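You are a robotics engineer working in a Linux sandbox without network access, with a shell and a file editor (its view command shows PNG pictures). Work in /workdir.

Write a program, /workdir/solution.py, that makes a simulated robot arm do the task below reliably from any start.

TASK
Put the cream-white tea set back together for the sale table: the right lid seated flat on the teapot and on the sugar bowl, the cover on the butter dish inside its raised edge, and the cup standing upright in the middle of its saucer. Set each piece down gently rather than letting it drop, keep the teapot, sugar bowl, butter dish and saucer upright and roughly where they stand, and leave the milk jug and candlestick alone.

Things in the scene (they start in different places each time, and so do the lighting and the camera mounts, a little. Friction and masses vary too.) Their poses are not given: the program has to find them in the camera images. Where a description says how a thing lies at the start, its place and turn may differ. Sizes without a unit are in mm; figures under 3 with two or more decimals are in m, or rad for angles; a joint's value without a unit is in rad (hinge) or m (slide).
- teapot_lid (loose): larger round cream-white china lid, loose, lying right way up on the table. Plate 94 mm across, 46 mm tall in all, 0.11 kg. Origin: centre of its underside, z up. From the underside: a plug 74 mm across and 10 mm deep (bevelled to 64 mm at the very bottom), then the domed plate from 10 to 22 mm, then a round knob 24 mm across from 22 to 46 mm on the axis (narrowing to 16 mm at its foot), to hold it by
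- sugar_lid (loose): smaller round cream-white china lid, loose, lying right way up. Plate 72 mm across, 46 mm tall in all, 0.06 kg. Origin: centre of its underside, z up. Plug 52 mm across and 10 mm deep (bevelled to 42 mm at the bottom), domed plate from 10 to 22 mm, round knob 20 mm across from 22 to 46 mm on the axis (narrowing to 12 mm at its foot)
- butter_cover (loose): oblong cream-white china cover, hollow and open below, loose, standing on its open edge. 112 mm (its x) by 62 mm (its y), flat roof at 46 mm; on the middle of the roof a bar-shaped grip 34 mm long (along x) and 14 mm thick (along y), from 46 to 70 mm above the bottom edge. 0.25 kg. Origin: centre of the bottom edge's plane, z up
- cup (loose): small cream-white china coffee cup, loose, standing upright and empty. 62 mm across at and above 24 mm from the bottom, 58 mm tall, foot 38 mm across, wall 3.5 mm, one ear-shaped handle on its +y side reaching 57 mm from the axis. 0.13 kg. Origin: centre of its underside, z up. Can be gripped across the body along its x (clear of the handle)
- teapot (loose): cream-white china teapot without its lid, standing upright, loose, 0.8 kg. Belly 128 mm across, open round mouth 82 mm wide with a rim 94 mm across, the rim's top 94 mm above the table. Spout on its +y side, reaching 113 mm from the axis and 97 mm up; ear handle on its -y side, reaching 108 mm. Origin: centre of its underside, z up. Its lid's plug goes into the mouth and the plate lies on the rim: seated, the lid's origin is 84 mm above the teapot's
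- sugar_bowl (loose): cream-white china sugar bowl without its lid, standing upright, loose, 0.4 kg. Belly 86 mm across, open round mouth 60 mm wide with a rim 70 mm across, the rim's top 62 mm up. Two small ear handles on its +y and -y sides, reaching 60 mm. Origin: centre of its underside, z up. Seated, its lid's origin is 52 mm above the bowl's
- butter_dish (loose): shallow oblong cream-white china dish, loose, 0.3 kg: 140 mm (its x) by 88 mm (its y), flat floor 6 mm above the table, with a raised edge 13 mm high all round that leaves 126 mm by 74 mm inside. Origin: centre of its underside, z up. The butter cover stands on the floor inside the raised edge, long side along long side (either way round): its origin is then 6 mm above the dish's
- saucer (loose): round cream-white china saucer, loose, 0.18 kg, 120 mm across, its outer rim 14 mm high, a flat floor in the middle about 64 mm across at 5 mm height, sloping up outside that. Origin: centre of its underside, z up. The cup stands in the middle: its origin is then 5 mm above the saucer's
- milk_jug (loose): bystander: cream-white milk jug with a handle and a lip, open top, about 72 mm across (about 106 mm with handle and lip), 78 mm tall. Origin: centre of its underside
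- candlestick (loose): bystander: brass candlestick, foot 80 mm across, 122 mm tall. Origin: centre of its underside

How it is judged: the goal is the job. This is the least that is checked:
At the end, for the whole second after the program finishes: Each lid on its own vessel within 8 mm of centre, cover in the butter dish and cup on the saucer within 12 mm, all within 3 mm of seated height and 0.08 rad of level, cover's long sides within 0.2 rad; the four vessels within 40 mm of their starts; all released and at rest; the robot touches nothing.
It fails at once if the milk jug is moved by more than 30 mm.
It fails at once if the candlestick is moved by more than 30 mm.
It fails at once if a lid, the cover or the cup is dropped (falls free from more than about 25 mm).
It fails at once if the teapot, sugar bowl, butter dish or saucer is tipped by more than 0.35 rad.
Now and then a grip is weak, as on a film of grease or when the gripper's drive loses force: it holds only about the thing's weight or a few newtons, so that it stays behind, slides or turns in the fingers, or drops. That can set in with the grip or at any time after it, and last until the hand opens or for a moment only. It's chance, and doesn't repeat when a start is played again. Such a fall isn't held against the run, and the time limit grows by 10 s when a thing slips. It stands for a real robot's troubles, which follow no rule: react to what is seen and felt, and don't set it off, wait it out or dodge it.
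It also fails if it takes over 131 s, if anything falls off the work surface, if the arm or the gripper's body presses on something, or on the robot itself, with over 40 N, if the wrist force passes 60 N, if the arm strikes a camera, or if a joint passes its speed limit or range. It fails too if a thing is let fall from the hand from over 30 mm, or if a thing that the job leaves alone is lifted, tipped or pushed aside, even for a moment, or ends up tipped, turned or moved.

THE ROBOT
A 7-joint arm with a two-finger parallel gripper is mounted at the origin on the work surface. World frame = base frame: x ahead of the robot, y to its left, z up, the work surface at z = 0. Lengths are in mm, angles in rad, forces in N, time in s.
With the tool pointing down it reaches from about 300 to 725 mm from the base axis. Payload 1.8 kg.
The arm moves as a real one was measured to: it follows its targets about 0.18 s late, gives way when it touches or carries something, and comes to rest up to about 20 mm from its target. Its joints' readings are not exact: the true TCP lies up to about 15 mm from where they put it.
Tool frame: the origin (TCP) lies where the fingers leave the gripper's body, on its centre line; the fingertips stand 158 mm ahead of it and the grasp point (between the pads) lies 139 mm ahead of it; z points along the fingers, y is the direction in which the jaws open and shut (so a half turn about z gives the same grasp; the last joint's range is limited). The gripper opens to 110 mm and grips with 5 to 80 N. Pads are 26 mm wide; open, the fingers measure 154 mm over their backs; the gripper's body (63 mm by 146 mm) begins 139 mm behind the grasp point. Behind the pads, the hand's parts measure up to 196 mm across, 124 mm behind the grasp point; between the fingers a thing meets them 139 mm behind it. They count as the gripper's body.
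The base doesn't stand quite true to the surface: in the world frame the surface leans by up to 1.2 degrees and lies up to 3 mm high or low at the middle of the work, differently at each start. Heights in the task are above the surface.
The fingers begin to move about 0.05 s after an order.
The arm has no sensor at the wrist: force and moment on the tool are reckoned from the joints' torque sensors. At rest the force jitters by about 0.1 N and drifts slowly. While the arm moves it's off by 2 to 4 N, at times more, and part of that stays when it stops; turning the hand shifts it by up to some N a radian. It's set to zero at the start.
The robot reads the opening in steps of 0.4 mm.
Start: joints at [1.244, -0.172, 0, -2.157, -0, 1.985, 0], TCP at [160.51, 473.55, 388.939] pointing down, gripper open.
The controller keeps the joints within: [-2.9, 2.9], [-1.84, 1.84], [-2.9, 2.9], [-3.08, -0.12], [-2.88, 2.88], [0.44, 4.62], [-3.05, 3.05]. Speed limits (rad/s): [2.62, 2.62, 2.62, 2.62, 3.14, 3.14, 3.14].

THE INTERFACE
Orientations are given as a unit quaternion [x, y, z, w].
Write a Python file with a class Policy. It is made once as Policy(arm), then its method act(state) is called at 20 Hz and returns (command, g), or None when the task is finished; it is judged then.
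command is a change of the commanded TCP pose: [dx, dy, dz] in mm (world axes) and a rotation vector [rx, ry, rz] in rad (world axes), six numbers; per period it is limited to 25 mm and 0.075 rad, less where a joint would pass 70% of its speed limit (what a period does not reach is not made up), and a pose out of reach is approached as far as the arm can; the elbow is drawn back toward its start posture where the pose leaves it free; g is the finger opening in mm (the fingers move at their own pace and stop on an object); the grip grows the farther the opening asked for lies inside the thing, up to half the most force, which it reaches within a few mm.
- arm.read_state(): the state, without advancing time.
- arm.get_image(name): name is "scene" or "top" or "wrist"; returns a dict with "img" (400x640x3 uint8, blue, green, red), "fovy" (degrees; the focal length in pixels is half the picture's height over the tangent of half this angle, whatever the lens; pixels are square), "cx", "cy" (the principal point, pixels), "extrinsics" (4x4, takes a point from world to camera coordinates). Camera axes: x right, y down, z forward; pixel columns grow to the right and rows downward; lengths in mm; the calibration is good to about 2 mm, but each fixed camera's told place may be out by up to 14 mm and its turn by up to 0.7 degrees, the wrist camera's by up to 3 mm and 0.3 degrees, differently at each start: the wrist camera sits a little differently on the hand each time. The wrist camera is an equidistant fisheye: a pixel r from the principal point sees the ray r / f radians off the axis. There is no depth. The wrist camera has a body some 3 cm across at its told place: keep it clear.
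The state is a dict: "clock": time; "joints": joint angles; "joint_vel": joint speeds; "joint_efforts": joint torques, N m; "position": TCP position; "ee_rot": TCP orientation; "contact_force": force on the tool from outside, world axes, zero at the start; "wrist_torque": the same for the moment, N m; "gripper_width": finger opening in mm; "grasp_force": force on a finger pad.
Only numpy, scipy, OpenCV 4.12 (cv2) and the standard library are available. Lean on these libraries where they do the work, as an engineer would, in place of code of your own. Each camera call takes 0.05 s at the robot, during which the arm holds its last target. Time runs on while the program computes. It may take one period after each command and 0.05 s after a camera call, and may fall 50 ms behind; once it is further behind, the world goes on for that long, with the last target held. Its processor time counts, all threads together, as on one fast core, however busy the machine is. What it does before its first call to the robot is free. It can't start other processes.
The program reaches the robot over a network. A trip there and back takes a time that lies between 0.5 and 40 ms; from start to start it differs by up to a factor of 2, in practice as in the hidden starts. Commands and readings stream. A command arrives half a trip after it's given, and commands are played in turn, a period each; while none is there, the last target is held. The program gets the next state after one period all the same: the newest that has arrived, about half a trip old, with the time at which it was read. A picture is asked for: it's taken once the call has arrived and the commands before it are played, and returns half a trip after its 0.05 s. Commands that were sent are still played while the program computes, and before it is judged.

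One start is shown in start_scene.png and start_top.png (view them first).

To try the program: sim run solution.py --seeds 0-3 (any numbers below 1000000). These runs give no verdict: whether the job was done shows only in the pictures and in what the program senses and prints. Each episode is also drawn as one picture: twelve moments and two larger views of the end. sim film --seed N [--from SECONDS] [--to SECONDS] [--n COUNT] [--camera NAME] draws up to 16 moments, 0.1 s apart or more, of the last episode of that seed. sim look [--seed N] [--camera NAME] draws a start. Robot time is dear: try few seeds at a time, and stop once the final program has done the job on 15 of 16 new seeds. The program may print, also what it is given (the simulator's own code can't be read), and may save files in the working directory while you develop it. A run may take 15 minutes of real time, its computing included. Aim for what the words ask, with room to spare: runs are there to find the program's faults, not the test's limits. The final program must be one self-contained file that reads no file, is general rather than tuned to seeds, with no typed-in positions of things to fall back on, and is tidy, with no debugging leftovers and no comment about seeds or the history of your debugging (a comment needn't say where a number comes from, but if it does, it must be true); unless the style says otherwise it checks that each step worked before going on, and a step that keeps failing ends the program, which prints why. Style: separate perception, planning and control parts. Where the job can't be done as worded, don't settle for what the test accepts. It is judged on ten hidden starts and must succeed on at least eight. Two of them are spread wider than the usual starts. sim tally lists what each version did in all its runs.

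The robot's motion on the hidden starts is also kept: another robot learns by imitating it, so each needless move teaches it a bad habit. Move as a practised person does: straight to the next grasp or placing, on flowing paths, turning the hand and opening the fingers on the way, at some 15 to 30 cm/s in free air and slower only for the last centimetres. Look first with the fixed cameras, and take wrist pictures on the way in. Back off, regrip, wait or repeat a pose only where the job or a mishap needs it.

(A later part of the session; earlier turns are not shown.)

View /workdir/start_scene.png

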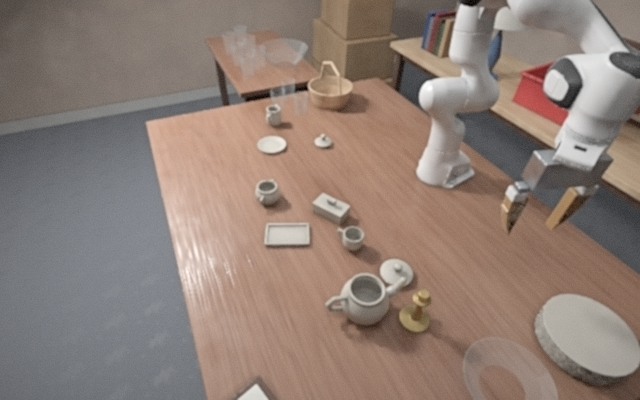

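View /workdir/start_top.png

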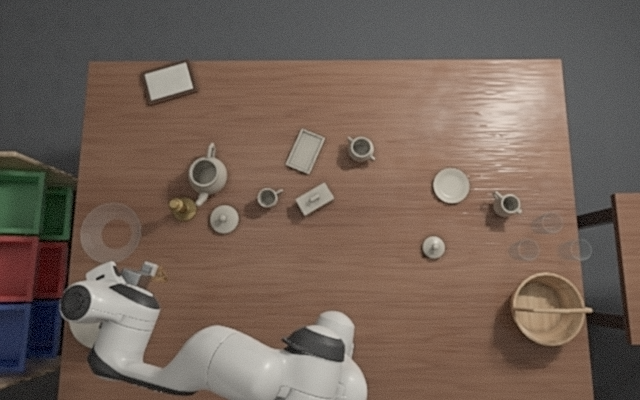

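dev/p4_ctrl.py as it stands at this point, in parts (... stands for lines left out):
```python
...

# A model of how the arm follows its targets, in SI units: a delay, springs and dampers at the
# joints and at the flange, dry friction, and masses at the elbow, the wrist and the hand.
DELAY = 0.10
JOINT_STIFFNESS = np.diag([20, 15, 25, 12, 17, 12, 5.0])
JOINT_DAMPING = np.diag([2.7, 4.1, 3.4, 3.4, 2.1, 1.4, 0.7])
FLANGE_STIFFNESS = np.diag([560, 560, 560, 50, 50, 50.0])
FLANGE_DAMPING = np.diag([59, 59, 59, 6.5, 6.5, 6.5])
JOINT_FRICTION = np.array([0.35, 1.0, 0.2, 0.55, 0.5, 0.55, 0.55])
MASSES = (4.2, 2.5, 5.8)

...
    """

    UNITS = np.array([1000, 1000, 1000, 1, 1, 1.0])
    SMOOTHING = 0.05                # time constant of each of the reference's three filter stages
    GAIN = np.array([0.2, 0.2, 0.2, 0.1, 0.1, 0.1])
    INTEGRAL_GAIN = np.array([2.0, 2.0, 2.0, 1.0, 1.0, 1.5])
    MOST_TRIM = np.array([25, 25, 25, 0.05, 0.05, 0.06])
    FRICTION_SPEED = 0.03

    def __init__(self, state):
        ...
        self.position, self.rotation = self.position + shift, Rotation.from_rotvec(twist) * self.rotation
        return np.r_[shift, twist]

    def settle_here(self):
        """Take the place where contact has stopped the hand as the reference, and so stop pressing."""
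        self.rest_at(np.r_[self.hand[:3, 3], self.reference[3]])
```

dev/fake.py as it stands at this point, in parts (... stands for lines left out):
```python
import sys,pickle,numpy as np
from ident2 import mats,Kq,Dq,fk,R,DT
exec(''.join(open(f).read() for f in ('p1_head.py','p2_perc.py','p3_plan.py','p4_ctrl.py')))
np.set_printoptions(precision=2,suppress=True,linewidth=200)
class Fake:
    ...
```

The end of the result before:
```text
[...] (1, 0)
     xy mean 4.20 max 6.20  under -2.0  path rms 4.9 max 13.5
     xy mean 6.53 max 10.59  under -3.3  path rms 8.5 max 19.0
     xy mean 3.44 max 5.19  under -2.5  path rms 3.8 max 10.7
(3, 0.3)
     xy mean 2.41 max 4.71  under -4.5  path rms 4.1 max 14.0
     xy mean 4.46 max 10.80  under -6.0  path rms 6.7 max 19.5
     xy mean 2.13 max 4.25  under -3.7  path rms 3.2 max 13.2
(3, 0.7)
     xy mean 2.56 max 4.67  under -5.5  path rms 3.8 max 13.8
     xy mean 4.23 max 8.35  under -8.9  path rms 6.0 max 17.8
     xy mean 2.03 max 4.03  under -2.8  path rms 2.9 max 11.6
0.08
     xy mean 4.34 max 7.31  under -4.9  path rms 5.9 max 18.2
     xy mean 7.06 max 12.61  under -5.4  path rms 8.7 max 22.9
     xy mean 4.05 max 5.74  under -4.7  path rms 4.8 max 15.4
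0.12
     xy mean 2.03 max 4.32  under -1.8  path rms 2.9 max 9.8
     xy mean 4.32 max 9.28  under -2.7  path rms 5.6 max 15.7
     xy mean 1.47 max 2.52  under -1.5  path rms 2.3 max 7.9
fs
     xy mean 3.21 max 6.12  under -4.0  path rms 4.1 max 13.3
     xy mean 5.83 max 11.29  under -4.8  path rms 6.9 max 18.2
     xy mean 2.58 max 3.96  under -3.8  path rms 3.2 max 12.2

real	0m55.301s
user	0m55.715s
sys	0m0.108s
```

```bash
cd /workdir/dev; sed -i 's/^DELAY = 0.10/DELAY = 0.13/' p4_ctrl.py; sed -i "/go('base')/,\$d" fake.py; cat >> fake.py <<'E'
    JOINT_FRICTION*=1.15
    for ki,kp in ((2,.2),(3,.5),(4,.8)):
        Servo.INTEGRAL_GAIN[:3]=ki;Servo.GAIN[:3]=kp;go((ki,kp))
    Servo.INTEGRAL_GAIN[:3]=3;Servo.GAIN[:3]=.5
    Servo.FRICTION_SPEED=.012;go('fs')
    Servo.SMOOTHING=.07;go('sm')
E
python3 fake.py
```

```text
(2, 0.2)
     xy mean 2.02 max 3.26  under -1.1  path rms 2.5 max 7.8
     xy mean 3.24 max 7.47  under -2.1  path rms 4.5 max 13.8
     xy mean 2.19 max 3.83  under -0.8  path rms 3.0 max 7.8
(3, 0.5)
     xy mean 1.97 max 3.73  under -2.1  path rms 2.6 max 8.1
     xy mean 2.30 max 4.53  under -4.3  path rms 4.2 max 13.3
     xy mean 2.47 max 4.35  under -0.5  path rms 2.8 max 7.4
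(4, 0.8)
     xy mean 4.28 max 8.40  under -3.8  path rms 3.7 max 11.2
     xy mean 8.23 max 24.19  under -12.1  path rms 7.4 max 28.5
     xy mean 4.07 max 7.43  under -1.3  path rms 3.5 max 9.2
fs
     xy mean 1.92 max 3.98  under -2.5  path rms 2.5 max 8.2
     xy mean 2.11 max 4.29  under -4.8  path rms 3.9 max 12.4
     xy mean 2.43 max 4.45  under -0.9  path rms 2.9 max 8.0
sm
     xy mean 1.65 max 3.35  under -1.0  path rms 2.2 max 7.7
     xy mean 1.65 max 3.41  under -3.6  path rms 3.7 max 11.7
     xy mean 2.50 max 4.45  under -0.2  path rms 2.7 max 6.1
```

```bash
cd /workdir/dev; python3 show.py 1 log 19.6 20.8; python3 show.py 1 pics 5 22
```

View /workdir/dev/a.png

```text
19.64 [ 510.3 -206.4   55.1] [ 511.6 -207.6   50.6] e [-1.3  1.2  4.7] [-0.3 -0.  -0.4] trim [ 0.3 -4.7  2.7] F [-0.8 -1.3 -0.7] g 15.0 w 26.1 gf 0.0 Y
19.69 [ 510.3 -206.4   55.1] [ 511.7 -207.6   50.7] e [-1.4  1.2  4.5] [-0.3 -0.  -0.4] trim [ 0.3 -4.7  2.7] F [-1.4 -1.5 -0.5] g 11.5 w 21.5 gf 0.0 Y
19.74 [ 510.3 -206.4   55.1] [ 511.8 -207.5   50.9] e [-1.5  1.1  4.3] [-0.3 -0.  -0.4] trim [ 0.3 -4.7  2.7] F [-1.4 -1.6 -0.9] g 8.0 w 17.8 gf 0.0 Y
19.79 [ 510.3 -206.4   55.1] [ 511.9 -207.5   51.1] e [-1.6  1.1  4. ] [-0.3  0.  -0.5] trim [ 0.3 -4.7  2.7] F [-2.2 -1.6 -1.4] g 4.5 w 14.4 gf 0.2 Y
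19.84 [ 510.3 -206.4   55.1] [ 512.  -207.4   51.2] e [-1.7  1.   4. ] [-0.3  0.  -0.5] trim [ 0.3 -4.7  2.7] F [-1.9 -2.  -1.1] g 2.0 w 11.7 gf 40.0 Y
19.89 [ 510.3 -206.4   56.6] [ 512.  -207.5   51.2] e [-1.7  1.1  4. ] [-0.3  0.  -0.5] trim [ 0.3 -4.7  2.7] F [-1.2 -1.9 -1.7] g 2.0 w 11.7 gf 40.0 
19.94 [ 510.3 -206.4   58.8] [ 512.  -207.4   51.2] e [-1.7  1.1  4. ] [-0.3  0.  -0.5] trim [ 0.1 -4.5  3.2] F [-1.3 -2.  -1.7] g 2.0 w 11.7 gf 40.0 
19.99 [ 510.3 -206.4   63. ] [ 512.  -207.4   51.2] e [-1.7  1.1  4.1] [-0.2  0.  -0.5] trim [-0.1 -4.4  3.6] F [-1.6 -1.7 -1.9] g 2.0 w 11.3 gf 32.7 
20.04 [ 510.4 -206.4   69. ] [ 512.1 -207.4   51.2] e [-1.7  1.   4.9] [-0.2  0.  -0.5] trim [-0.3 -4.3  4.1] F [-1.6 -2.  -3.1] g 2.0 w 11.7 gf 22.1 
20.09 [ 511.7 -206.    74. ] [ 512.1 -207.4   51.5] e [-1.7  1.1  6.3] [-0.2  0.  -0.5] trim [-0.5 -4.2  4.8] F [-1.2 -2.1 -3.8] g 2.0 w 12.1 gf 21.1 
20.14 [ 514.9 -205.2   78.3] [ 511.9 -207.4   52.2] e [-1.6  1.   8.4] [-0.2 -0.  -0.5] trim [-0.6 -4.1  5.7] F [-1.3 -1.  -3.9] g 2.0 w 12.1 gf 21.0 
20.19 [ 520.6 -203.7   82.2] [ 511.5 -207.3   54. ] e [-1.   0.9 10.5] [-0.3 -0.1 -0.5] trim [-0.7 -4.   6.9] F [-1.3 -1.2 -3.1] g 2.0 w 12.1 gf 21.0 
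20.24 [ 528.4 -201.6   85.7] [ 511.2 -207.1   57.3] e [ 0.1  1.  11.5] [-0.3 -0.2 -0.5] trim [-0.7 -3.9  8.2] F [-2.6 -1.5 -4.3] g 2.0 w 11.7 gf 20.9 
20.29 [ 538.2 -199.    88.8] [ 511.6 -206.9   62.1] e [ 1.9  1.4 11. ] [-0.3 -0.3 -0.4] trim [-0.5 -3.7  9.4] F [-2.3 -0.8 -4.1] g 2.0 w 11.3 gf 20.9 
20.34 [ 549.8 -195.8   92.1] [ 512.8 -206.3   67.9] e [4.5 1.8 9.2] [-0.3 -0.4 -0.3] trim [-0.  -3.5 10.4] F [-2.9  0.7 -3.6] g 2.0 w 10.2 gf 20.9 
20.46 [ 549.8 -195.8   92.1] [ 523.7 -204.6   84.2] e [9.3 4.3 1.3] [-0.  -0.3  0. ] trim [ 2.4 -2.4 10.7] F [-1.2 -1.8 -0.9] g 2.0 w 3.0 gf 0.0 
20.51 [ 549.8 -195.8   92.1] [ 530.1 -202.9   91.2] e [ 9.5  4.3 -3.1] [ 0.1 -0.   0.1] trim [ 3.4 -1.9 10.4] F [-1.4 -0.6  0.9] g 2.0 w 2.3 gf 0.0 
20.56 [ 549.8 -195.8   92.1] [ 536.1 -200.8   97.4] e [ 7.5  3.3 -7.7] [0.2 0.2 0.1] trim [ 4.3 -1.6  9.5] F [-1.1 -0.8  0.9] g 2.0 w 2.3 gf 0.0 
20.61 [ 549.8 -195.8   92.1] [ 542.5 -198.5  102.3] e [  3.5   1.7 -11.6] [ 0.3  0.4 -0. ] trim [ 4.6 -1.4  8.3] F [-1.  -1.5  1.1] g 2.0 w 1.9 gf 0.0 
20.66 [ 549.8 -195.8   92.1] [ 548.8 -196.4  105.3] e [ -1.3  -0.  -14.1] [ 0.4  0.8 -0.3] trim [ 4.5 -1.4  6.7] F [ 0.3 -2.   1.9] g 2.0 w 1.9 gf 0.0 
20.71 [ 549.8 -195.8   92.1] [ 552.9 -194.5  106.2] e [ -4.5  -1.7 -14.6] [ 0.5  1.  -0.5] trim [ 4.  -1.6  5.1] F [-2.2 -0.3  3.4] g 2.0 w 1.9 gf 0.0 
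20.76 [ 549.8 -195.8   92.1] [ 554.6 -193.1  105.1] e [ -5.7  -2.9 -13.3] [ 0.4  1.  -0.6] trim [ 3.4 -1.9  3.6] F [-2.1 -1.1  2.3] g 2.0 w 1.9 gf 0.0
```

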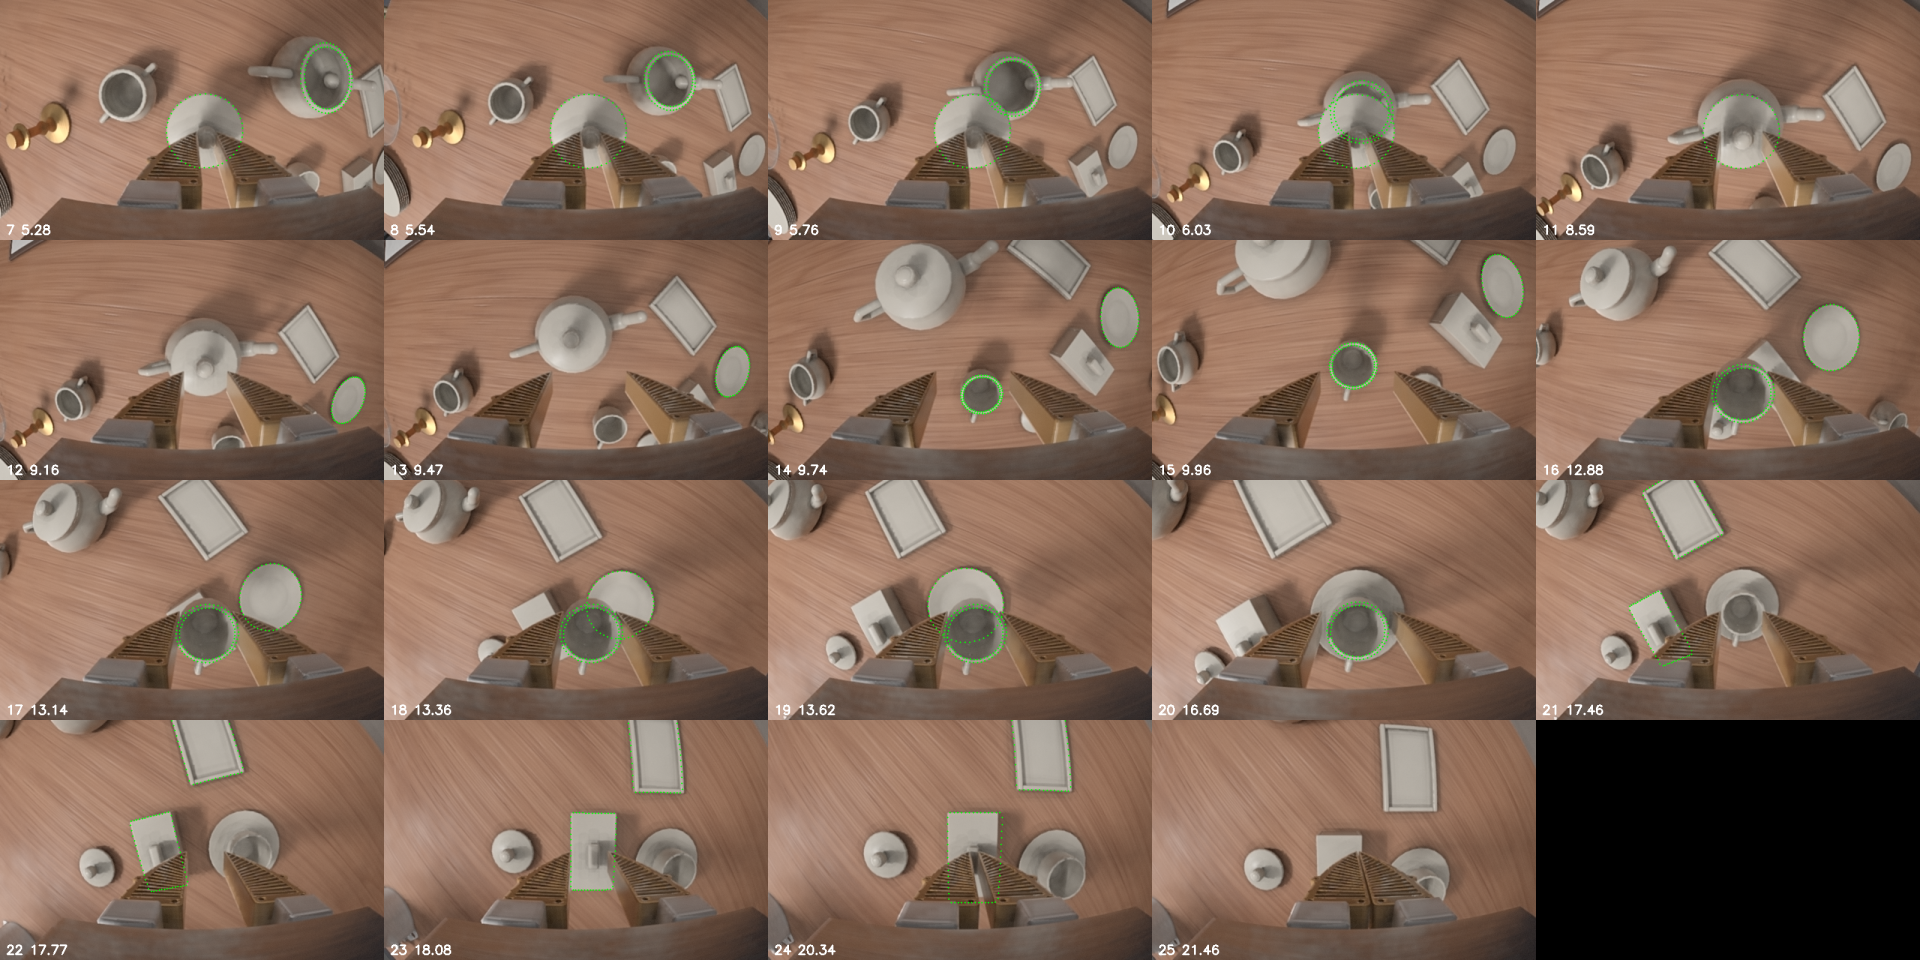

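```bash
cd /workdir/dev; python3 - <<'E'
s=open('p4_ctrl.py').read()
s=s.replace("SMOOTHING = 0.05 ","SMOOTHING = 0.06 ").replace("[0.2, 0.2, 0.2, 0.1, 0.1, 0.1]","[0.35, 0.35, 0.35, 0.1, 0.1, 0.1]").replace("[2.0, 2.0, 2.0, 1.0","[2.5, 2.5, 2.5, 1.0").replace("FRICTION_SPEED = 0.03","FRICTION_SPEED = 0.02").replace("[0.35, 1.0, 0.2, 0.55, 0.5, 0.55, 0.55]","[0.4, 1.1, 0.2, 0.6, 0.55, 0.6, 0.6]")
s=s[:s.index("    def settle_here")].rstrip()+"\n\n\n"
open('p4_ctrl.py','w').write(s)

s=open('p2_perc.py').read()
a=s.index("def match_blob");b=s.index("@dataclass\nclass Fit")
s=s[:a]+'''def match_blob(view, mask, shape, pixel):
    """How well a shape's outline fits the blob at a pixel, and its pose if it does."""
    height = shape.body[:, 2].mean()
    best_score, best_pose = -np.inf, None
    for yaw in np.arange(0, np.pi, np.pi / 20) if shape.oblong else [0.0]:
        pose = np.r_[view.on_plane(pixel, height)[:2], 0, yaw]
        _, pixels, normals = view.outline(shape, pose, 40)
        shift, score = best_shift(view, mask, pixels, normals, shift_grid(3.5, 1 if shape.oblong else 0.5), 1.2)
        if score > best_score:
            best_score, best_pose = score, np.r_[view.on_plane(pixel + shift, height)[:2], 0, yaw]
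    return best_score, best_pose


def hollowness(view, centre, radius):
    """1 where a bright ring surrounds a dark inside, as at a vessel's mouth, and 0 on a solid top."""
    discs = [ring(radius * part, 0, 24) + centre for part in np.linspace(0.2, 1, 9)]
    light = sample(view.image, view.project(np.array(discs)))[..., 1]
    return smoothstep((1 - np.median(light[:5]) / np.median(light.max(0)) - 0.1) / 0.2)


def handle_scores(view, shape, pose):
    """For each of HANDLE_YAWS, how clearly thin strips of china stick out where the handles would be."""
    strips = np.stack([np.array(shape.ears, float) + (x, 0, 0) for x in (0, -11, 11)])
    pixels = view.project(np.stack([place(strips, np.r_[pose[:3], yaw]) for yaw in HANDLE_YAWS]))
    redness = tint(sample(view.image, pixels))
    contrast = (redness[:, 1:].mean(1) + redness[:, 1:].min(1)) / 2 - redness[:, 0]
    china = sample(view.china, pixels[:, 0])
    return (contrast / 0.07 * (0.2 + 0.8 * china) * view.shows(pixels).all(1)).mean(1)


def survey(view):
    """Poses of all the things, from the top camera."""
    names = [name for name in SHAPES if name != "candlestick"]
    blobs = blob_centres(view, view.china, 16)
    if len(blobs) < len(names):
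        raise Failure(f"only {len(blobs)} pieces of china are in sight")
    crisp = np.clip((0.12 - tint(view.image)) / 0.07, 0, 1)
    mask = (view.china + crisp) / 2
    matches = [[match_blob(view, mask, SHAPES[name], pixel) for name in names] for pixel in blobs]
    scores = np.array([[score for score, _ in row] for row in matches])
    for row, blob_scores in zip(matches, scores):
        likeliest = blob_scores.argmax()
        body = SHAPES[names[likeliest]].body
        top = body[body[:, 2] == body[:, 2].max()]
        hollow = hollowness(view, place(top.mean(0), row[likeliest][1]), max(np.abs(top[:, 1]).max(), 30))
        blob_scores -= [0.25 * abs(hollow - SHAPES[name].hollow) for name in names]
    layout = {}
    for blob, kind in zip(*linear_sum_assignment(scores, maximize=True)):
        name, shape, (score, pose) = names[kind], SHAPES[names[kind]], matches[blob][kind]
        if score < 0.15:
            raise Failure(f"nothing looks like the {name}")
        layout[name] = fit_pose(view, shape, pose, variances(5, 5, 0.1, 0.14), (3, 2), fine=False).pose
        if shape.ears:
            layout[name][3] = HANDLE_YAWS[handle_scores(view, shape, layout[name]).argmax()]
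    brass = brass_mask(view)
    feet = [match_blob(view, brass, SHAPES["candlestick"], pixel) for pixel in blob_centres(view, brass, 12)]
    if not feet:
        raise Failure("the candlestick is not in sight")
    layout["candlestick"] = max(feet, key=lambda match: match[0])[1]
    return layout


'''+s[b:]
# china mask as cached property
a=s.index("def china_mask");b=s.index("def brass_mask")
body=s[a:b];s=s[:a]+s[b:]
body=body.replace("def china_mask(view):","@cached_property\ndef china(self):").replace("view.","self.")
body="".join("    "+l if l.strip() else l for l in body.rstrip().splitlines(True))+"\n\n"
s=s.replace("    def in_frame(",body+"    def in_frame(").replace("china_mask(view)","view.china")
s=s.replace("class View:",'HANDLE_YAWS = np.arange(0, 2 * np.pi, np.pi / 36)\n\n\nclass View:')
s=s.replace('''def variances(*spreads):
    return np.diag(np.square(spreads, dtype=float))
''','''def search(view, shape, centre, reach, heights):
    """Likely poses of an upright piece within reach of a point, best first, from its fine edges alone."""
    step = 2.0
    points, across = shape.edges
    half = int(np.linalg.norm(points[:, :2], axis=1).max() / step) + 2
    ticks = np.arange(-reach - half * step, reach + half * step, step)
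    grid = np.stack(np.meshgrid(centre[0] + ticks, centre[1] + ticks, [points[0, 2]]), -1)[:, :, 0]
    found = []
    for height in heights:
        pixels = view.project(grid + height * UP)
        light = cv2.GaussianBlur(np.log(sample(view.image, pixels)[..., 0] + 10), (0, 0), 0.8)
        slopes = np.array(np.gradient(light)[::-1])
        slopes *= view.shows(pixels) / np.hypot(np.hypot(*slopes), 0.04)
        for yaw in np.arange(0, np.pi, np.pi / 36) if shape.oblong else [0.0]:
            kernels = np.zeros((2, 2 * half + 1, 2 * half + 1), np.float32)
            columns, rows = np.round(points @ turn(yaw).T / step).astype(int)[:, :2].T + half
            kernels[:, rows, columns] = -(across @ turn(yaw).T)[:, :2].T / len(points)
            scores = sum(cv2.filter2D(slope, -1, kernel) for slope, kernel in zip(slopes, kernels))
            for _ in range(2):
                _, score, _, (column, row) = cv2.minMaxLoc(scores)
                found.append((score, np.r_[grid[row, column, :2], height, yaw]))
                cv2.circle(scores, (column, row), 12, -1.0, -1)
    return [pose for _, pose in sorted(found, key=lambda entry: -entry[0])]
''')
s=s.replace('''        self.sightings[name] = Sighting(fit.pose, fit.covariance, view.pose)
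        if name in self.layout:''','''        if name == "cup":
            scores = handle_scores(view, shape, fit.pose)
            fit.pose[3] = HANDLE_YAWS[scores.argmax()] if scores.max() > 0.45 else prior[3]
        self.sightings[name] = Sighting(fit.pose, fit.covariance, view.pose)
        if name in self.layout:''')
s=s.replace('''    def moved(self''','''    def refind(self, name, view, centre, reach):
        """Look for a piece that has got away, on the table or on top of something; tells whether it stands there."""
        shape, table = SHAPES[name], self.table_height(centre)
        others = [other for other in SHAPES if other != name]
        perches = {round(max(post[3] for post in SHAPES[other].posts) / 12) * 12 - 10 for other in others
                   if np.linalg.norm((self.pose(other) - centre)[:2]) < 90}
        for pose in search(view, shape, centre, reach, [table + height for height in {0, 10} | perches])[:14]:
            fit = fit_pose(view, shape, pose, variances(4, 4, 7, 0.08), (5, 3, 2))
            top = place(shape.edges[0].mean(0), fit.pose)
            solid_as_it_should_be = abs(hollowness(view, top, np.abs(shape.edges[0][:, 1]).max()) - shape.hollow) < 0.8
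            if fit.seen > 0.5 and fit.agreement > 0.7 and solid_as_it_should_be and not self.mistaken(name, fit.pose, view):
                self.moved(name, fit.pose, fit.covariance, view.pose)
                return self.observe(name, view)
        return False

    def mistaken(self, name, pose, view):
        """Whether a find is really the top of another thing of the same make."""
        shape = SHAPES[name]
        pixel = view.project(place(shape.edges[0].mean(0), pose))
        for other, kind in SHAPES.items():
            if other != name and (kind.hollow, kind.oblong) == (shape.hollow, shape.oblong):
                top = kind.edges[0].mean(0) if kind.edges else kind.body[:, 2].max() * UP
                same_size = kind.edges is None or np.ptp(kind.edges[0][:, 1]) < 1.22 * np.ptp(shape.edges[0][:, 1])
                if same_size and np.linalg.norm(view.project(place(top, self.pose(other))) - pixel) < 25 * view.scale(pose[:3]):
                    return True
        return False

    def table_height(self, point):
        return self.correction(point)[2]

    def moved(self''')
open('p2_perc.py','w').write(s)

s=open('p1_head.py').read()
s=s.replace("field\n\nimport cv2","field\nfrom functools import cached_property\n\nimport cv2")
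s=s.replace("def smoothstep","def variances(*spreads):\n    return np.diag(np.square(spreads, dtype=float))\n\n\ndef smoothstep")
s=s.replace("    oblong: bool = False\n","    oblong: bool = False\n\n    @property\n    def height(self):\n        return max(post[3] for post in self.posts)\n")
s=s.replace("[(0, 42, 47), (0, 47, 45), (0, 52, 42)]","[(0, 40, 48), (0, 45, 46), (0, 50, 43)]")
open('p1_head.py','w').write(s)
s=open('p2_perc.py').read().replace("max(post[3] for post in SHAPES[other].posts)","SHAPES[other].height");open('p2_perc.py','w').write(s)

s=open('p3_plan.py').read()
s=s.replace('''    def remaining(self, time):
        return np.interp(time, self.times, self.left)
''','''    def remaining(self, time):
        return np.interp(time, self.times, self.left)

    def time_with(self, left):
        return np.interp(-left, -self.left, self.times)

    def remaining_from(self, point):
        return self.left[np.linalg.norm(self.poses[:, :3] - point, axis=1).argmin()]
''')
s=s[:s.index("def arch(")]+'''def arch(start, goal, probes, posts, rise, drop):
    """Poses along the shortest low arch that leaves and arrives vertically and clears all the posts.

    probes are the cylinders that the hand carries; rise and drop are the least straight lengths at the ends.
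    """
    basis = BPoly(np.eye(6)[:, None], [0, 1])(np.linspace(0, 1, 61))
    progress = basis @ (0, 0, 0.15, 0.85, 1, 1)
    chord = (goal - start)[:2]
    span = np.linalg.norm(chord)
    yaws = start[3] + (goal - start)[3] * smoothstep(progress / 0.95)
    rounding = np.clip(0.15 * span, 8, 40)
    options = np.array(list(itertools.product(*[(0, 20, 45, 90)] * 2, *[(0, 10, 20, 35, 55, 85, 130)] * 2)), float)
    best_cost, best = np.inf, None
    for sway in (0, -0.1, 0.1, -0.2, 0.2) if span > 200 else (0,):
        spots = start[:2] + np.outer(progress, chord) + np.outer(np.sin(np.pi * progress), sway * chord[::-1] * (1, -1))
        radii = np.linalg.norm(spots, axis=1)
        near = posts[np.linalg.norm(spots[::3, None] - posts[:, :2], axis=2).min(0) < 170]
        gap = gaps(probes, spots, yaws, near)
        wanted = np.clip(np.minimum(gap[0], gap[-1]) - 2, 4, SIDE_GAP)
        floor = np.where(gap < wanted, near[:, 3] + TOP_GAP - probes[:, 3, None], 0).max((1, 2), initial=0)
        lift_off, touch_down = max(start[2] + rise, floor[0]), max(goal[2] + drop, floor[-1])
        first, last = lift_off + options[:, 0], touch_down + options[:, 1]
        up, down = options[:, 2] + (rounding if rise else 0), options[:, 3] + rounding
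        heights = np.c_[first, first + 0.6 * up, first + up, last + down, last + 0.6 * down, last] @ basis.T
        lengths = np.hypot(np.diff(heights), np.linalg.norm(np.diff(spots, axis=0), axis=1)).sum(1)
        costs = (lengths + first + last + 0.5 * heights.mean(1) + 100 * (floor - heights).clip(0).max(1)
                 + 10 * max(min(INNER_REACH, radii[0], radii[-1]) - radii.min(), 0)
                 + 10 * max(radii.max() - max(OUTER_REACH, radii[0], radii[-1]), 0))
        if costs.min() < best_cost:
            best_cost, best = costs.min(), np.c_[spots, heights[costs.argmin()], yaws]
    return np.vstack([start, best, goal])


'''
s=s.replace("INNER_REACH = 320.0","INNER_REACH, OUTER_REACH = 310.0, 700.0")
open('p3_plan.py','w').write(s)
E
cat > p5_task.py <<'E'
# ======================================================================================
# The task
# ======================================================================================

class Setback(Exception):
    """A step did not work and may be tried again."""


class Lost(Setback):
    """The piece has to be found again, somewhere near a point."""

    def __init__(self, reason, near):
        super().__init__(reason)
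        self.near = near.copy()


class Policy:
    ATTEMPTS = 5        # for each piece
    OVERRUN = 20.0      # how far below the expected seat the hand goes on feeling for it

    def __init__(self, arm):
        self.arm = arm
        self.servo = self.world = None
        self.mount = None           # the wrist camera's pose in the hand frame
        self.opening = 110.0        # the fingers' target
        self.held = None            # the job whose piece is in the fingers
        self.grip = None            # that piece's pose in the hand frame
        self.grip_width = 0.0
        self.clearing = 0.0         # how far the hand has to rise before it may move sideways
        self.script = self.run()

    def act(self, state):
        if self.servo is None:
            self.servo = Servo(state)
        self.servo.sense(state)
        try:
            reference = next(self.script)
        except StopIteration as end:
            print(end.value)
            return None
        return self.servo.step(reference), self.opening

    def run(self):
        """Yields the hand's reference pose, one for each period, and returns the outcome in words."""
        try:
            self.mount = np.linalg.inv(self.servo.hand) @ View(self.arm.get_image("wrist"), fisheye=True).pose
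            self.world = World(survey(View(self.arm.get_image("top"))))
        except Failure as failure:
            return f"Giving up: {failure}."
        yield self.servo.reference
        attempts = {job.piece: 0 for job in JOBS}
        jobs, given_up = list(JOBS), []
        while jobs:
            job, grip_yaw, place_yaw = choose_job(self.world, jobs, self.servo.reference)
            attempts[job.piece] += 1
            try:
                if (yield from self.attempt(job, grip_yaw, place_yaw)):
                    jobs.remove(job)
                elif attempts[job.piece] == self.ATTEMPTS:
                    raise Failure(f"the {job.piece} is not in place after {self.ATTEMPTS} attempts")
            except Failure as failure:
                given_up.append(str(failure))
                jobs.remove(job)
        yield from self.rise(max(self.clearing + 30, 50))
        yield from self.wait(0.3)
        return f"Giving up: {'; '.join(given_up)}." if given_up else "The tea set is together."

    def attempt(self, job, grip_yaw, place_yaw):
        """Try to put one piece in its place; tells whether it is there."""
        try:
            yield from self.pick(job, grip_yaw)
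            yield from self.seat(job, place_yaw)
            yield from self.release(job)
        except Lost as lost:
            print(f"{self.servo.clock:.1f} s: {lost}")
            yield from self.recover(job, lost.near)
        except Setback as setback:
            print(f"{self.servo.clock:.1f} s: {setback}")
        return self.in_place(job)

    def in_place(self, job):
        world = self.world
        if job.piece not in world.sightings:
            return False
        piece = world.sightings[job.piece]
        vessel = world.pose(job.vessel, piece.camera[:3, 3])
        offset = piece.pose - vessel - (0, 0, job.seat, 0)
        if job.piece != 'x' and np.hypot(*offset[:2]) < 30: print("   after", offset.round(2))
        square = not SHAPES[job.piece].oblong or abs(wrap(offset[3], np.pi)) < 0.13
        return np.hypot(*offset[:2]) < job.play and offset[2] < 5 and square

    # ---- looking ---------------------------------------------------------------------

    def look(self):
        """A wrist picture with the fingers masked, and the hand's pose when it was taken."""
        view = View(self.arm.get_image("wrist"), fisheye=True)
        self.servo.sense(self.arm.read_state())
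        hand = view.pose @ np.linalg.inv(self.mount)
        for side in (-1, 1):
            view.hide(transform(hand, finger_corners(self.servo.state["gripper_width"], side)), 3)
        return view, hand

    def camera_at(self, hand_goal):
        hand = np.eye(4)
        hand[:3, :3], hand[:3, 3] = turn(hand_goal[3]), hand_goal[:3]
        return hand @ self.mount

    def aim(self, name, offset, yaw):
        """The hand's goal, given in relation to a thing, allowing for how that will seem from there."""
        camera = self.camera_at(np.r_[self.world.pose(name)[:3] + offset, yaw])
        return np.r_[self.world.pose(name, camera[:3, 3])[:3] + offset, yaw]

    def sure_of(self, name, goal):
        """Whether a thing has been seen well, and from near enough, to go to a goal at it."""
        return np.trace(self.world.covariance(name, self.camera_at(goal))[:2, :2]) < 2 * 4.0 ** 2

    # ---- moving ----------------------------------------------------------------------

    def wait(self, duration):
        end = self.servo.clock + duration
        while self.servo.clock < end:
            yield self.servo.reference

    def rise(self, height):
        path = Path(np.array([self.servo.reference, self.servo.reference + (0, 0, height, 0)]))
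        yield from self.follow(path)
        self.clearing = 0.0

    def follow(self, path, watch=lambda: None):
        start = self.servo.clock - PERIOD
        while self.servo.reference is not path.poses[-1]:
            time = self.servo.clock - start
            yield path.at(time)
            watch()
            if time >= path.duration:
                return

    def approach(self, path, goal, pictures, see, gate, tolerance, sure, watch):
        """Follow a path whose end tracks goal(), and tell whether the hand went through to the end.

        see(view, hand) gets a wrist picture as the way left falls below each length in pictures. The
        last stretch, of length gate, is entered only when sure() and within tolerance of the goal's
        line. watch(left) runs each period and ends the move by returning True.
        """
        servo = self.servo
        pictures = [left for left in pictures[:-1] if left < path.left[0] - 25] + pictures[-1:]
        time, clock, waited = 0.0, servo.clock - PERIOD, 0.0
        gate_time, through, spare_pictures = path.time_with(gate), False, 2
        shift = np.zeros(4)
        while time < path.duration + 0.8:
            elapsed, clock = min(servo.clock - clock, 0.15), servo.clock
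            time += elapsed
            wanted = goal() - path.poses[-1]
            shift += (wanted - shift) * (1 - np.exp(-elapsed / 0.08))
            if time > gate_time and not through:
                miss = np.linalg.norm((wanted - shift + np.r_[servo.error[:3], 0])[:2])
                through = not pictures and sure() and (miss < tolerance or waited > 1.5)
                if not through:
                    time, waited = gate_time, waited + elapsed
                if not pictures and not sure():
                    if not spare_pictures:
                        return False
                    pictures, spare_pictures = [np.inf], spare_pictures - 1
            share = smoothstep((path.left[0] - path.remaining(time)) / (0.5 * (path.left[0] - gate) + 1))
            left = path.remaining_from(servo.hand[:3, 3] - share * shift[:3])
            picture_due = bool(pictures) and (left < pictures[0] or waited > 0.3)
            servo.lead = PICTURE_TIME * picture_due
            yield path.at(time) + share * shift
            if watch(left):
                break
            if picture_due:
                pictures = [later for later in pictures[1:] if later < left - 20 or later == pictures[-1]]
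                see(*self.look())
        return True

    def move_fingers(self, opening, speed):
        count = int(np.ceil(abs(opening - self.opening) / (speed * PERIOD)))
        for self.opening in np.linspace(self.opening, opening, count + 1)[1:]:
            yield self.servo.reference

    def probes(self, job):
        """Cylinders (x, y, radius, bottom) that enclose the fingers and the piece they hold."""
        posts = np.array(SHAPES[job.piece].posts, float)
        bottoms = place(posts[:, :3] * (1, 1, 0), self.grip)
        return np.vstack([finger_posts(job.width), np.c_[bottoms[:, :2], posts[:, 2], bottoms[:, 2]]])

    # ---- gripping --------------------------------------------------------------------

    def pick(self, job, yaw):
        world, servo, shape = self.world, self.servo, SHAPES[job.piece]
        planned_turn, start = world.pose(job.piece)[3], servo.reference
        depth = shape.height - job.tips     # how far the fingertips go down past the piece's top
        free_height = start[2] + self.clearing - 5

        def turned():
            return wrap(world.pose(job.piece)[3] - planned_turn, np.pi)

        def goal():
            return self.aim(job.piece, job.tips * UP, yaw + shape.oblong * turned())

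        def see(view, _):
            world.observe(job.piece, view)
            world.observe(job.vessel, view)
            if shape.ears and abs(turned()) > 0.35:
                raise Setback(f"the handle of the {job.piece} points another way than thought")

        def watch(left):
            if servo.hand[2, 3] > free_height or not self.clearing:
                self.clearing = 0.0
                self.opening = job.opening
            return servo.hand[2, 3] < goal()[2] + 6 and left < 10

        probes = np.vstack([finger_posts(job.opening), finger_posts(min(self.opening, 86))])
        path = Path(arch(start, goal(), probes, world.posts(), self.clearing, depth + 14))
        arrived = yield from self.approach(path, goal, [280, 170, 105, depth + 42], see, depth + 6, 5.0,
                                           lambda: self.sure_of(job.piece, goal()), watch)
        if not arrived:
            raise Lost(f"the {job.piece} is not where it was expected", goal())
        self.clearing = depth + 8
        servo.reference = goal()
        yield from self.move_fingers(job.width + 8, 80)
        servo.yielding = True
        yield from self.move_fingers(job.width - 11, 80)
        for _ in range(10):
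            if servo.state["grasp_force"] > 25:
                break
            yield servo.reference
        servo.yielding = False
        self.grip_width = servo.state["gripper_width"]
        if not -5 < self.grip_width - job.width < 4:
            raise Lost(f"the fingers closed to {self.grip_width:.0f} mm on the {job.piece}", servo.hand[:3, 3])
        seen = world.pose(job.piece, (servo.hand @ self.mount)[:3, 3])
        self.held, self.grip = job, transform_pose(np.linalg.inv(servo.hand), seen)
        self.grip[1] = 0
        if shape.oblong:
            self.grip[3] -= wrap(self.grip[3], np.pi)

    def check_hold(self):
        if self.servo.state["gripper_width"] < self.grip_width - 5:
            raise Lost(f"the {self.held.piece} slipped out of the fingers", self.servo.hand[:3, 3])

    def measure_grip(self, view, hand):
        """Find the held piece in a wrist picture, also if it has slid, and mask it there."""
        shape, in_hand = SHAPES[self.held.piece], view.in_frame(hand)
        best = fit_pose(in_hand, shape, self.grip, variances(3, 3, 2.5, 0.05), (7, 3, 2))
        for slide in ((0, 0, -8, 0), (0, 0, -16, 0), (-8, 0, -5, 0), (8, 0, -5, 0)) if best.agreement < 0.7 else ():
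            fit = fit_pose(in_hand, shape, self.grip + slide, variances(4, 2, 4, 0.05), (6, 2))
            if fit.agreement > best.agreement + 0.12:
                best = fit
        if best.good:
            self.grip = best.pose
        view.hide(transform(hand, place(shape.body, self.grip)))

    def recover(self, job, near):
        """Open the hand, look down on the place where a piece got away, and find it again."""
        servo, world = self.servo, self.world
        self.held, servo.yielding = None, False
        yield from self.move_fingers(job.opening, 300)
        for height, reach in ((115, 110), (210, 240)):
            start = servo.reference
            spot = near[:2] - 15 * turn(start[3])[:2, 0]
            posts = world.posts(without=(job.piece,))
            tallest = posts[np.linalg.norm(posts[:, :2] - spot, axis=1) < posts[:, 2] + 85, 3].max(initial=0)
            lookout = np.r_[spot, max(world.table_height(near) + height, tallest + 45, start[2]), start[3]]
            rise = np.clip(world.table_height(near) + 95 - start[2], 0, lookout[2] - start[2])
            yield from self.follow(Path(arch(start, lookout, finger_posts(job.opening), posts, rise, 0, 0)))
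            self.opening, self.clearing = 100.0, 0.0
            yield from self.wait(0.3)
            if world.refind(job.piece, self.look()[0], near, reach):
                return
        raise Failure(f"the {job.piece} has fallen over or is out of sight")

    # ---- placing ---------------------------------------------------------------------

    def seat(self, job, yaw):
        """Carry the held piece to its vessel and lower it until it rests in its seat."""
        for retry in range(3):
            if retry or np.linalg.norm((self.world.pose(job.vessel) - self.servo.reference)[:2]) < 60:
                yield from self.uncover(job)
            trouble = yield from self.lower(job, yaw)
            if not trouble:
                return
            print(f"{self.servo.clock:.1f} s: {trouble}")
        if not self.servo.yielding:
            raise Failure(trouble)

    def uncover(self, job):
        """Lift the piece back and away from its vessel, so that the camera sees that again."""
        start = self.servo.reference
        self.servo.yielding = False
        spot = self.world.pose(job.vessel)[:3] - 75 * turn(start[3])[:, 0]
        goal = np.r_[spot + (job.seat + job.sink + 50 - self.grip[2]) * UP, start[3]]
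        poses = arch(start, goal, self.probes(job), self.world.posts(without=(job.piece,)), 15, 0, 0)
        yield from self.follow(Path(poses[:-1]), self.check_hold)
        yield from self.wait(0.2)

    def lower(self, job, yaw):
        """Returns None once the piece rests in its seat, or else what went wrong."""
        world, servo = self.world, self.servo
        pushes, lag_at_entry, touched = deque(maxlen=9), 0.0, False

        def seated():
            square = wrap(world.pose(job.vessel)[3] - self.grip[3] - yaw, np.pi) * SHAPES[job.piece].oblong
            return self.aim(job.vessel, job.seat * UP - turn(yaw + square) @ self.grip[:3], yaw + square)

        def goal():
            return seated() - (0, 0, self.OVERRUN, 0)

        def see(view, hand):
            self.measure_grip(view, hand)
            world.observe(job.vessel, view)

        def watch(left):
            nonlocal lag_at_entry, touched
            self.check_hold()
            pushes.append(servo.state["contact_force"][2])
            if left > entry + 22:
                return False
            if not servo.yielding and servo.hand[2, 3] < seated()[2] + job.sink:
                servo.yielding, lag_at_entry = True, servo.error[2]
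            pressing = min(pushes[-1], pushes[-2]) - np.median(list(pushes)[:-3])
            behind = lag_at_entry - servo.error[2]
            touched = (pressing > 3.0 and behind > 0.5) or pressing > 5 or behind > 8
            return touched

        entry = self.OVERRUN + job.sink
        poses = arch(servo.reference, goal(), self.probes(job), world.posts(without=(job.piece,)),
                     14 * bool(self.clearing), entry + 20)
        self.clearing = 0.0
        arrived = yield from self.approach(Path(poses, 35, entry), goal, [entry + left for left in (230, 140, 85, 48)],
                                           see, entry + 4, 2.5, lambda: self.sure_of(job.vessel, seated()), watch)
        if not arrived:
            return f"the {job.vessel} can't be seen well enough"
        miss = servo.hand[:3, 3] - seated()[:3]
        print(job.piece, "touched", touched, "miss", miss.round(1), "grip", self.grip.round(2), "skew", world.skew.round(3), servo.clock)
        servo.yielding = True
        servo.rest_at(np.r_[servo.hand[:3, 3] - 2 * UP, servo.reference[3]])
        if not touched:
            return f"the {job.piece} found no seat"
        if miss[2] > 5.5:
            return f"the {job.piece} stopped {miss[2]:.0f} mm above its seat"
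        return None

    def release(self, job):
        """Let go, and see where the piece stands."""
        world, servo = self.world, self.servo
        yield from self.move_fingers(job.width + 4, 110)
        yield from self.move_fingers(job.opening, 200)
        yield servo.reference
        self.held, self.clearing = None, SHAPES[job.piece].height + self.grip[2] + 8
        view, hand = self.look()
        servo.rest_at(np.r_[servo.hand[:3, 3], servo.reference[3]])
        servo.yielding = False
        world.moved(job.piece, transform_pose(hand, self.grip), variances(3, 3, 3, 0.05), view.pose)
        if not world.observe(job.piece, view):
            raise Lost(f"the {job.piece} does not stand where it was let go", hand[:3, 3])
E
python3 - <<'E'
s=open('/workdir/dev/p5_task.py').read()
s=s.replace('''        while self.servo.reference is not path.poses[-1]:
            time = self.servo.clock - start
            yield path.at(time)
            watch()
            if time >= path.duration:
                return
''','''        time = 0.0
        while time < path.duration:
            time = self.servo.clock - start
            yield path.at(time)
            watch()
''')
open('/workdir/dev/p5_task.py','w').write(s)
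s=open('/workdir/dev/p3_plan.py').read()
s=s.replace("def choose_job(world, jobs, here, yaw):","def choose_job(world, jobs, here):").replace("np.array([yaw]), np.zeros(1)","here[3:], np.zeros(1)")
s=s.replace("rise, drop):","rise, drop, rounding=None):").replace("    rounding = np.clip(0.15 * span, 8, 40)\n","    if rounding is None:\n        rounding = np.clip(0.15 * span, 8, 40)\n")
open('/workdir/dev/p3_plan.py','w').write(s)
E
cat p1_head.py p2_perc.py > per.py; python3 t_top.py; ./go.sh 1; python3 show.py 1 plot
```

View /workdir/dev/a.png

```text
s00 11 [0.81 0.77 0.7  0.71 0.65 0.69 0.72 0.75 0.63] margin [0.59 0.5  0.51 0.33 0.81 0.43 0.55 0.58 0.33] 0.38
s01 11 [0.77 0.83 0.64 0.73 0.67 0.68 0.79 0.83 0.61] margin [0.6  0.54 0.43 0.2  0.78 0.43 0.61 0.75 0.2 ] 0.31
s02 12 [0.74 0.76 0.73 0.73 0.59 0.59 0.81 0.72 0.64] margin [0.56 0.51 0.58 0.32 0.56 0.36 0.68 0.64 0.32] 0.29
s03 10 [0.65 0.67 0.55 0.65 0.52 0.51 0.7  0.62 0.55] margin [0.53 0.45 0.4  0.28 0.69 0.31 0.53 0.56 0.28] 0.33
s04 12 [0.81 0.83 0.63 0.71 0.57 0.68 0.81 0.81 0.63] margin [0.67 0.55 0.44 0.36 0.56 0.39 0.64 0.75 0.36] 0.39
s05 11 [0.74 0.64 0.59 0.61 0.63 0.64 0.63 0.71 0.58] margin [0.65 0.41 0.42 0.28 0.75 0.28 0.51 0.68 0.28] 0.35
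s06 11 [0.78 0.8  0.69 0.66 0.59 0.66 0.64 0.79 0.6 ] margin [0.56 0.47 0.46 0.26 0.62 0.42 0.48 0.72 0.26] 0.35
s07 11 [0.66 0.75 0.63 0.64 0.52 0.55 0.6  0.75 0.54] margin [0.52 0.54 0.47 0.3  0.51 0.33 0.42 0.66 0.3 ] 0.35
s08 12 [0.72 0.73 0.53 0.66 0.62 0.62 0.69 0.73 0.58] margin [0.51 0.45 0.33 0.21 0.78 0.34 0.53 0.66 0.21] 0.39
s09 11 [0.75 0.77 0.73 0.68 0.57 0.66 0.75 0.79 0.61] margin [0.54 0.49 0.56 0.25 0.78 0.41 0.61 0.71 0.25] 0.36
s10 10 [0.78 0.74 0.65 0.72 0.62 0.66 0.78 0.76 0.44] margin [0.62 0.41 0.46 0.14 0.81 0.31 0.62 0.7  0.14] 0.33
s11 11 [0.8  0.79 0.64 0.67 0.59 0.62 0.73 0.84 0.6 ] margin [0.62 0.46 0.42 0.31 0.78 0.32 0.58 0.79 0.31] 0.35
s12 11 [0.73 0.81 0.7  0.75 0.58 0.68 0.69 0.76 0.61] margin [0.59 0.51 0.54 0.36 0.79 0.47 0.55 0.72 0.36] 0.35
s13 12 [0.69 0.76 0.63 0.6  0.55 0.61 0.62 0.74 0.62] margin [0.5  0.52 0.43 0.33 0.73 0.35 0.52 0.71 0.33] 0.38
s14 10 [0.73 0.7  0.65 0.63 0.39 0.57 0.71 0.59 0.59] margin [0.6  0.49 0.47 0.37 0.58 0.39 0.56 0.54 0.37] 0.33
s15 10 [0.74 0.74 0.58 0.67 0.47 0.59 0.72 0.66 0.39] margin [0.57 0.35 0.4  0.14 0.66 0.24 0.58 0.61 0.14] 0.25
s16 10 [0.73 0.84 0.7  0.72 0.62 0.67 0.65 0.81 0.57] margin [0.56 0.53 0.47 0.23 0.81 0.44 0.47 0.75 0.23] 0.24
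s17 10 [0.68 0.72 0.58 0.58 0.54 0.57 0.58 0.66 0.59] margin [0.49 0.5  0.41 0.23 0.75 0.36 0.48 0.62 0.23] 0.32
s18 11 [0.74 0.78 0.72 0.68 0.58 0.65 0.74 0.73 0.6 ] margin [0.55 0.51 0.54 0.32 0.64 0.38 0.58 0.67 0.32] 0.34
s19 10 [0.78 0.72 0.61 0.66 0.55 0.66 0.74 0.83 0.34] margin [0.62 0.47 0.41 0.12 0.74 0.27 0.57 0.78 0.12] 0.24
s20 12 [0.8  0.73 0.71 0.66 0.52 0.66 0.76 0.76 0.54] margin [0.63 0.47 0.53 0.26 0.65 0.41 0.62 0.67 0.26] 0.32
s21 11 [0.78 0.75 0.71 0.63 0.39 0.62 0.65 0.62 0.57] margin [0.58 0.45 0.5  0.32 0.38 0.29 0.49 0.59 0.29] 0.29
s22 11 [0.73 0.75 0.73 0.7  0.57 0.58 0.69 0.76 0.57] margin [0.6  0.51 0.54 0.29 0.55 0.33 0.53 0.71 0.29] 0.34
s23 11 [0.6  0.68 0.65 0.63 0.56 0.51 0.65 0.67 0.52] margin [0.48 0.44 0.46 0.2  0.7  0.36 0.5  0.61 0.2 ] 0.42
seed 1: stopped at 0.12 s: the program stopped with an error, or used up its computing time (0.12 s)
  peaks (forces smoothed over 0.04 s; joint_speed as a share of its limit): {'wrist_N': 0.04, 'joint_speed': 0.0}
  printed:
    Traceback (most recent call last):
      File "/workdir/dev/dbg.py", line 1236, in act
        s.log.append(dict(st=st, cmd=None if r is None else r[0], ref=v.reference.copy(), hand=v.hand.copy(), err=v.error.copy(), trim=v.trim.copy(), push=v.push.copy(), g=s.opening, y=v.yielding, held=s.held.piece if s.held else None))
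                                                                                                                                                           ^^^^^^
    AttributeError: 'Servo' object has no attribute 'push'
```

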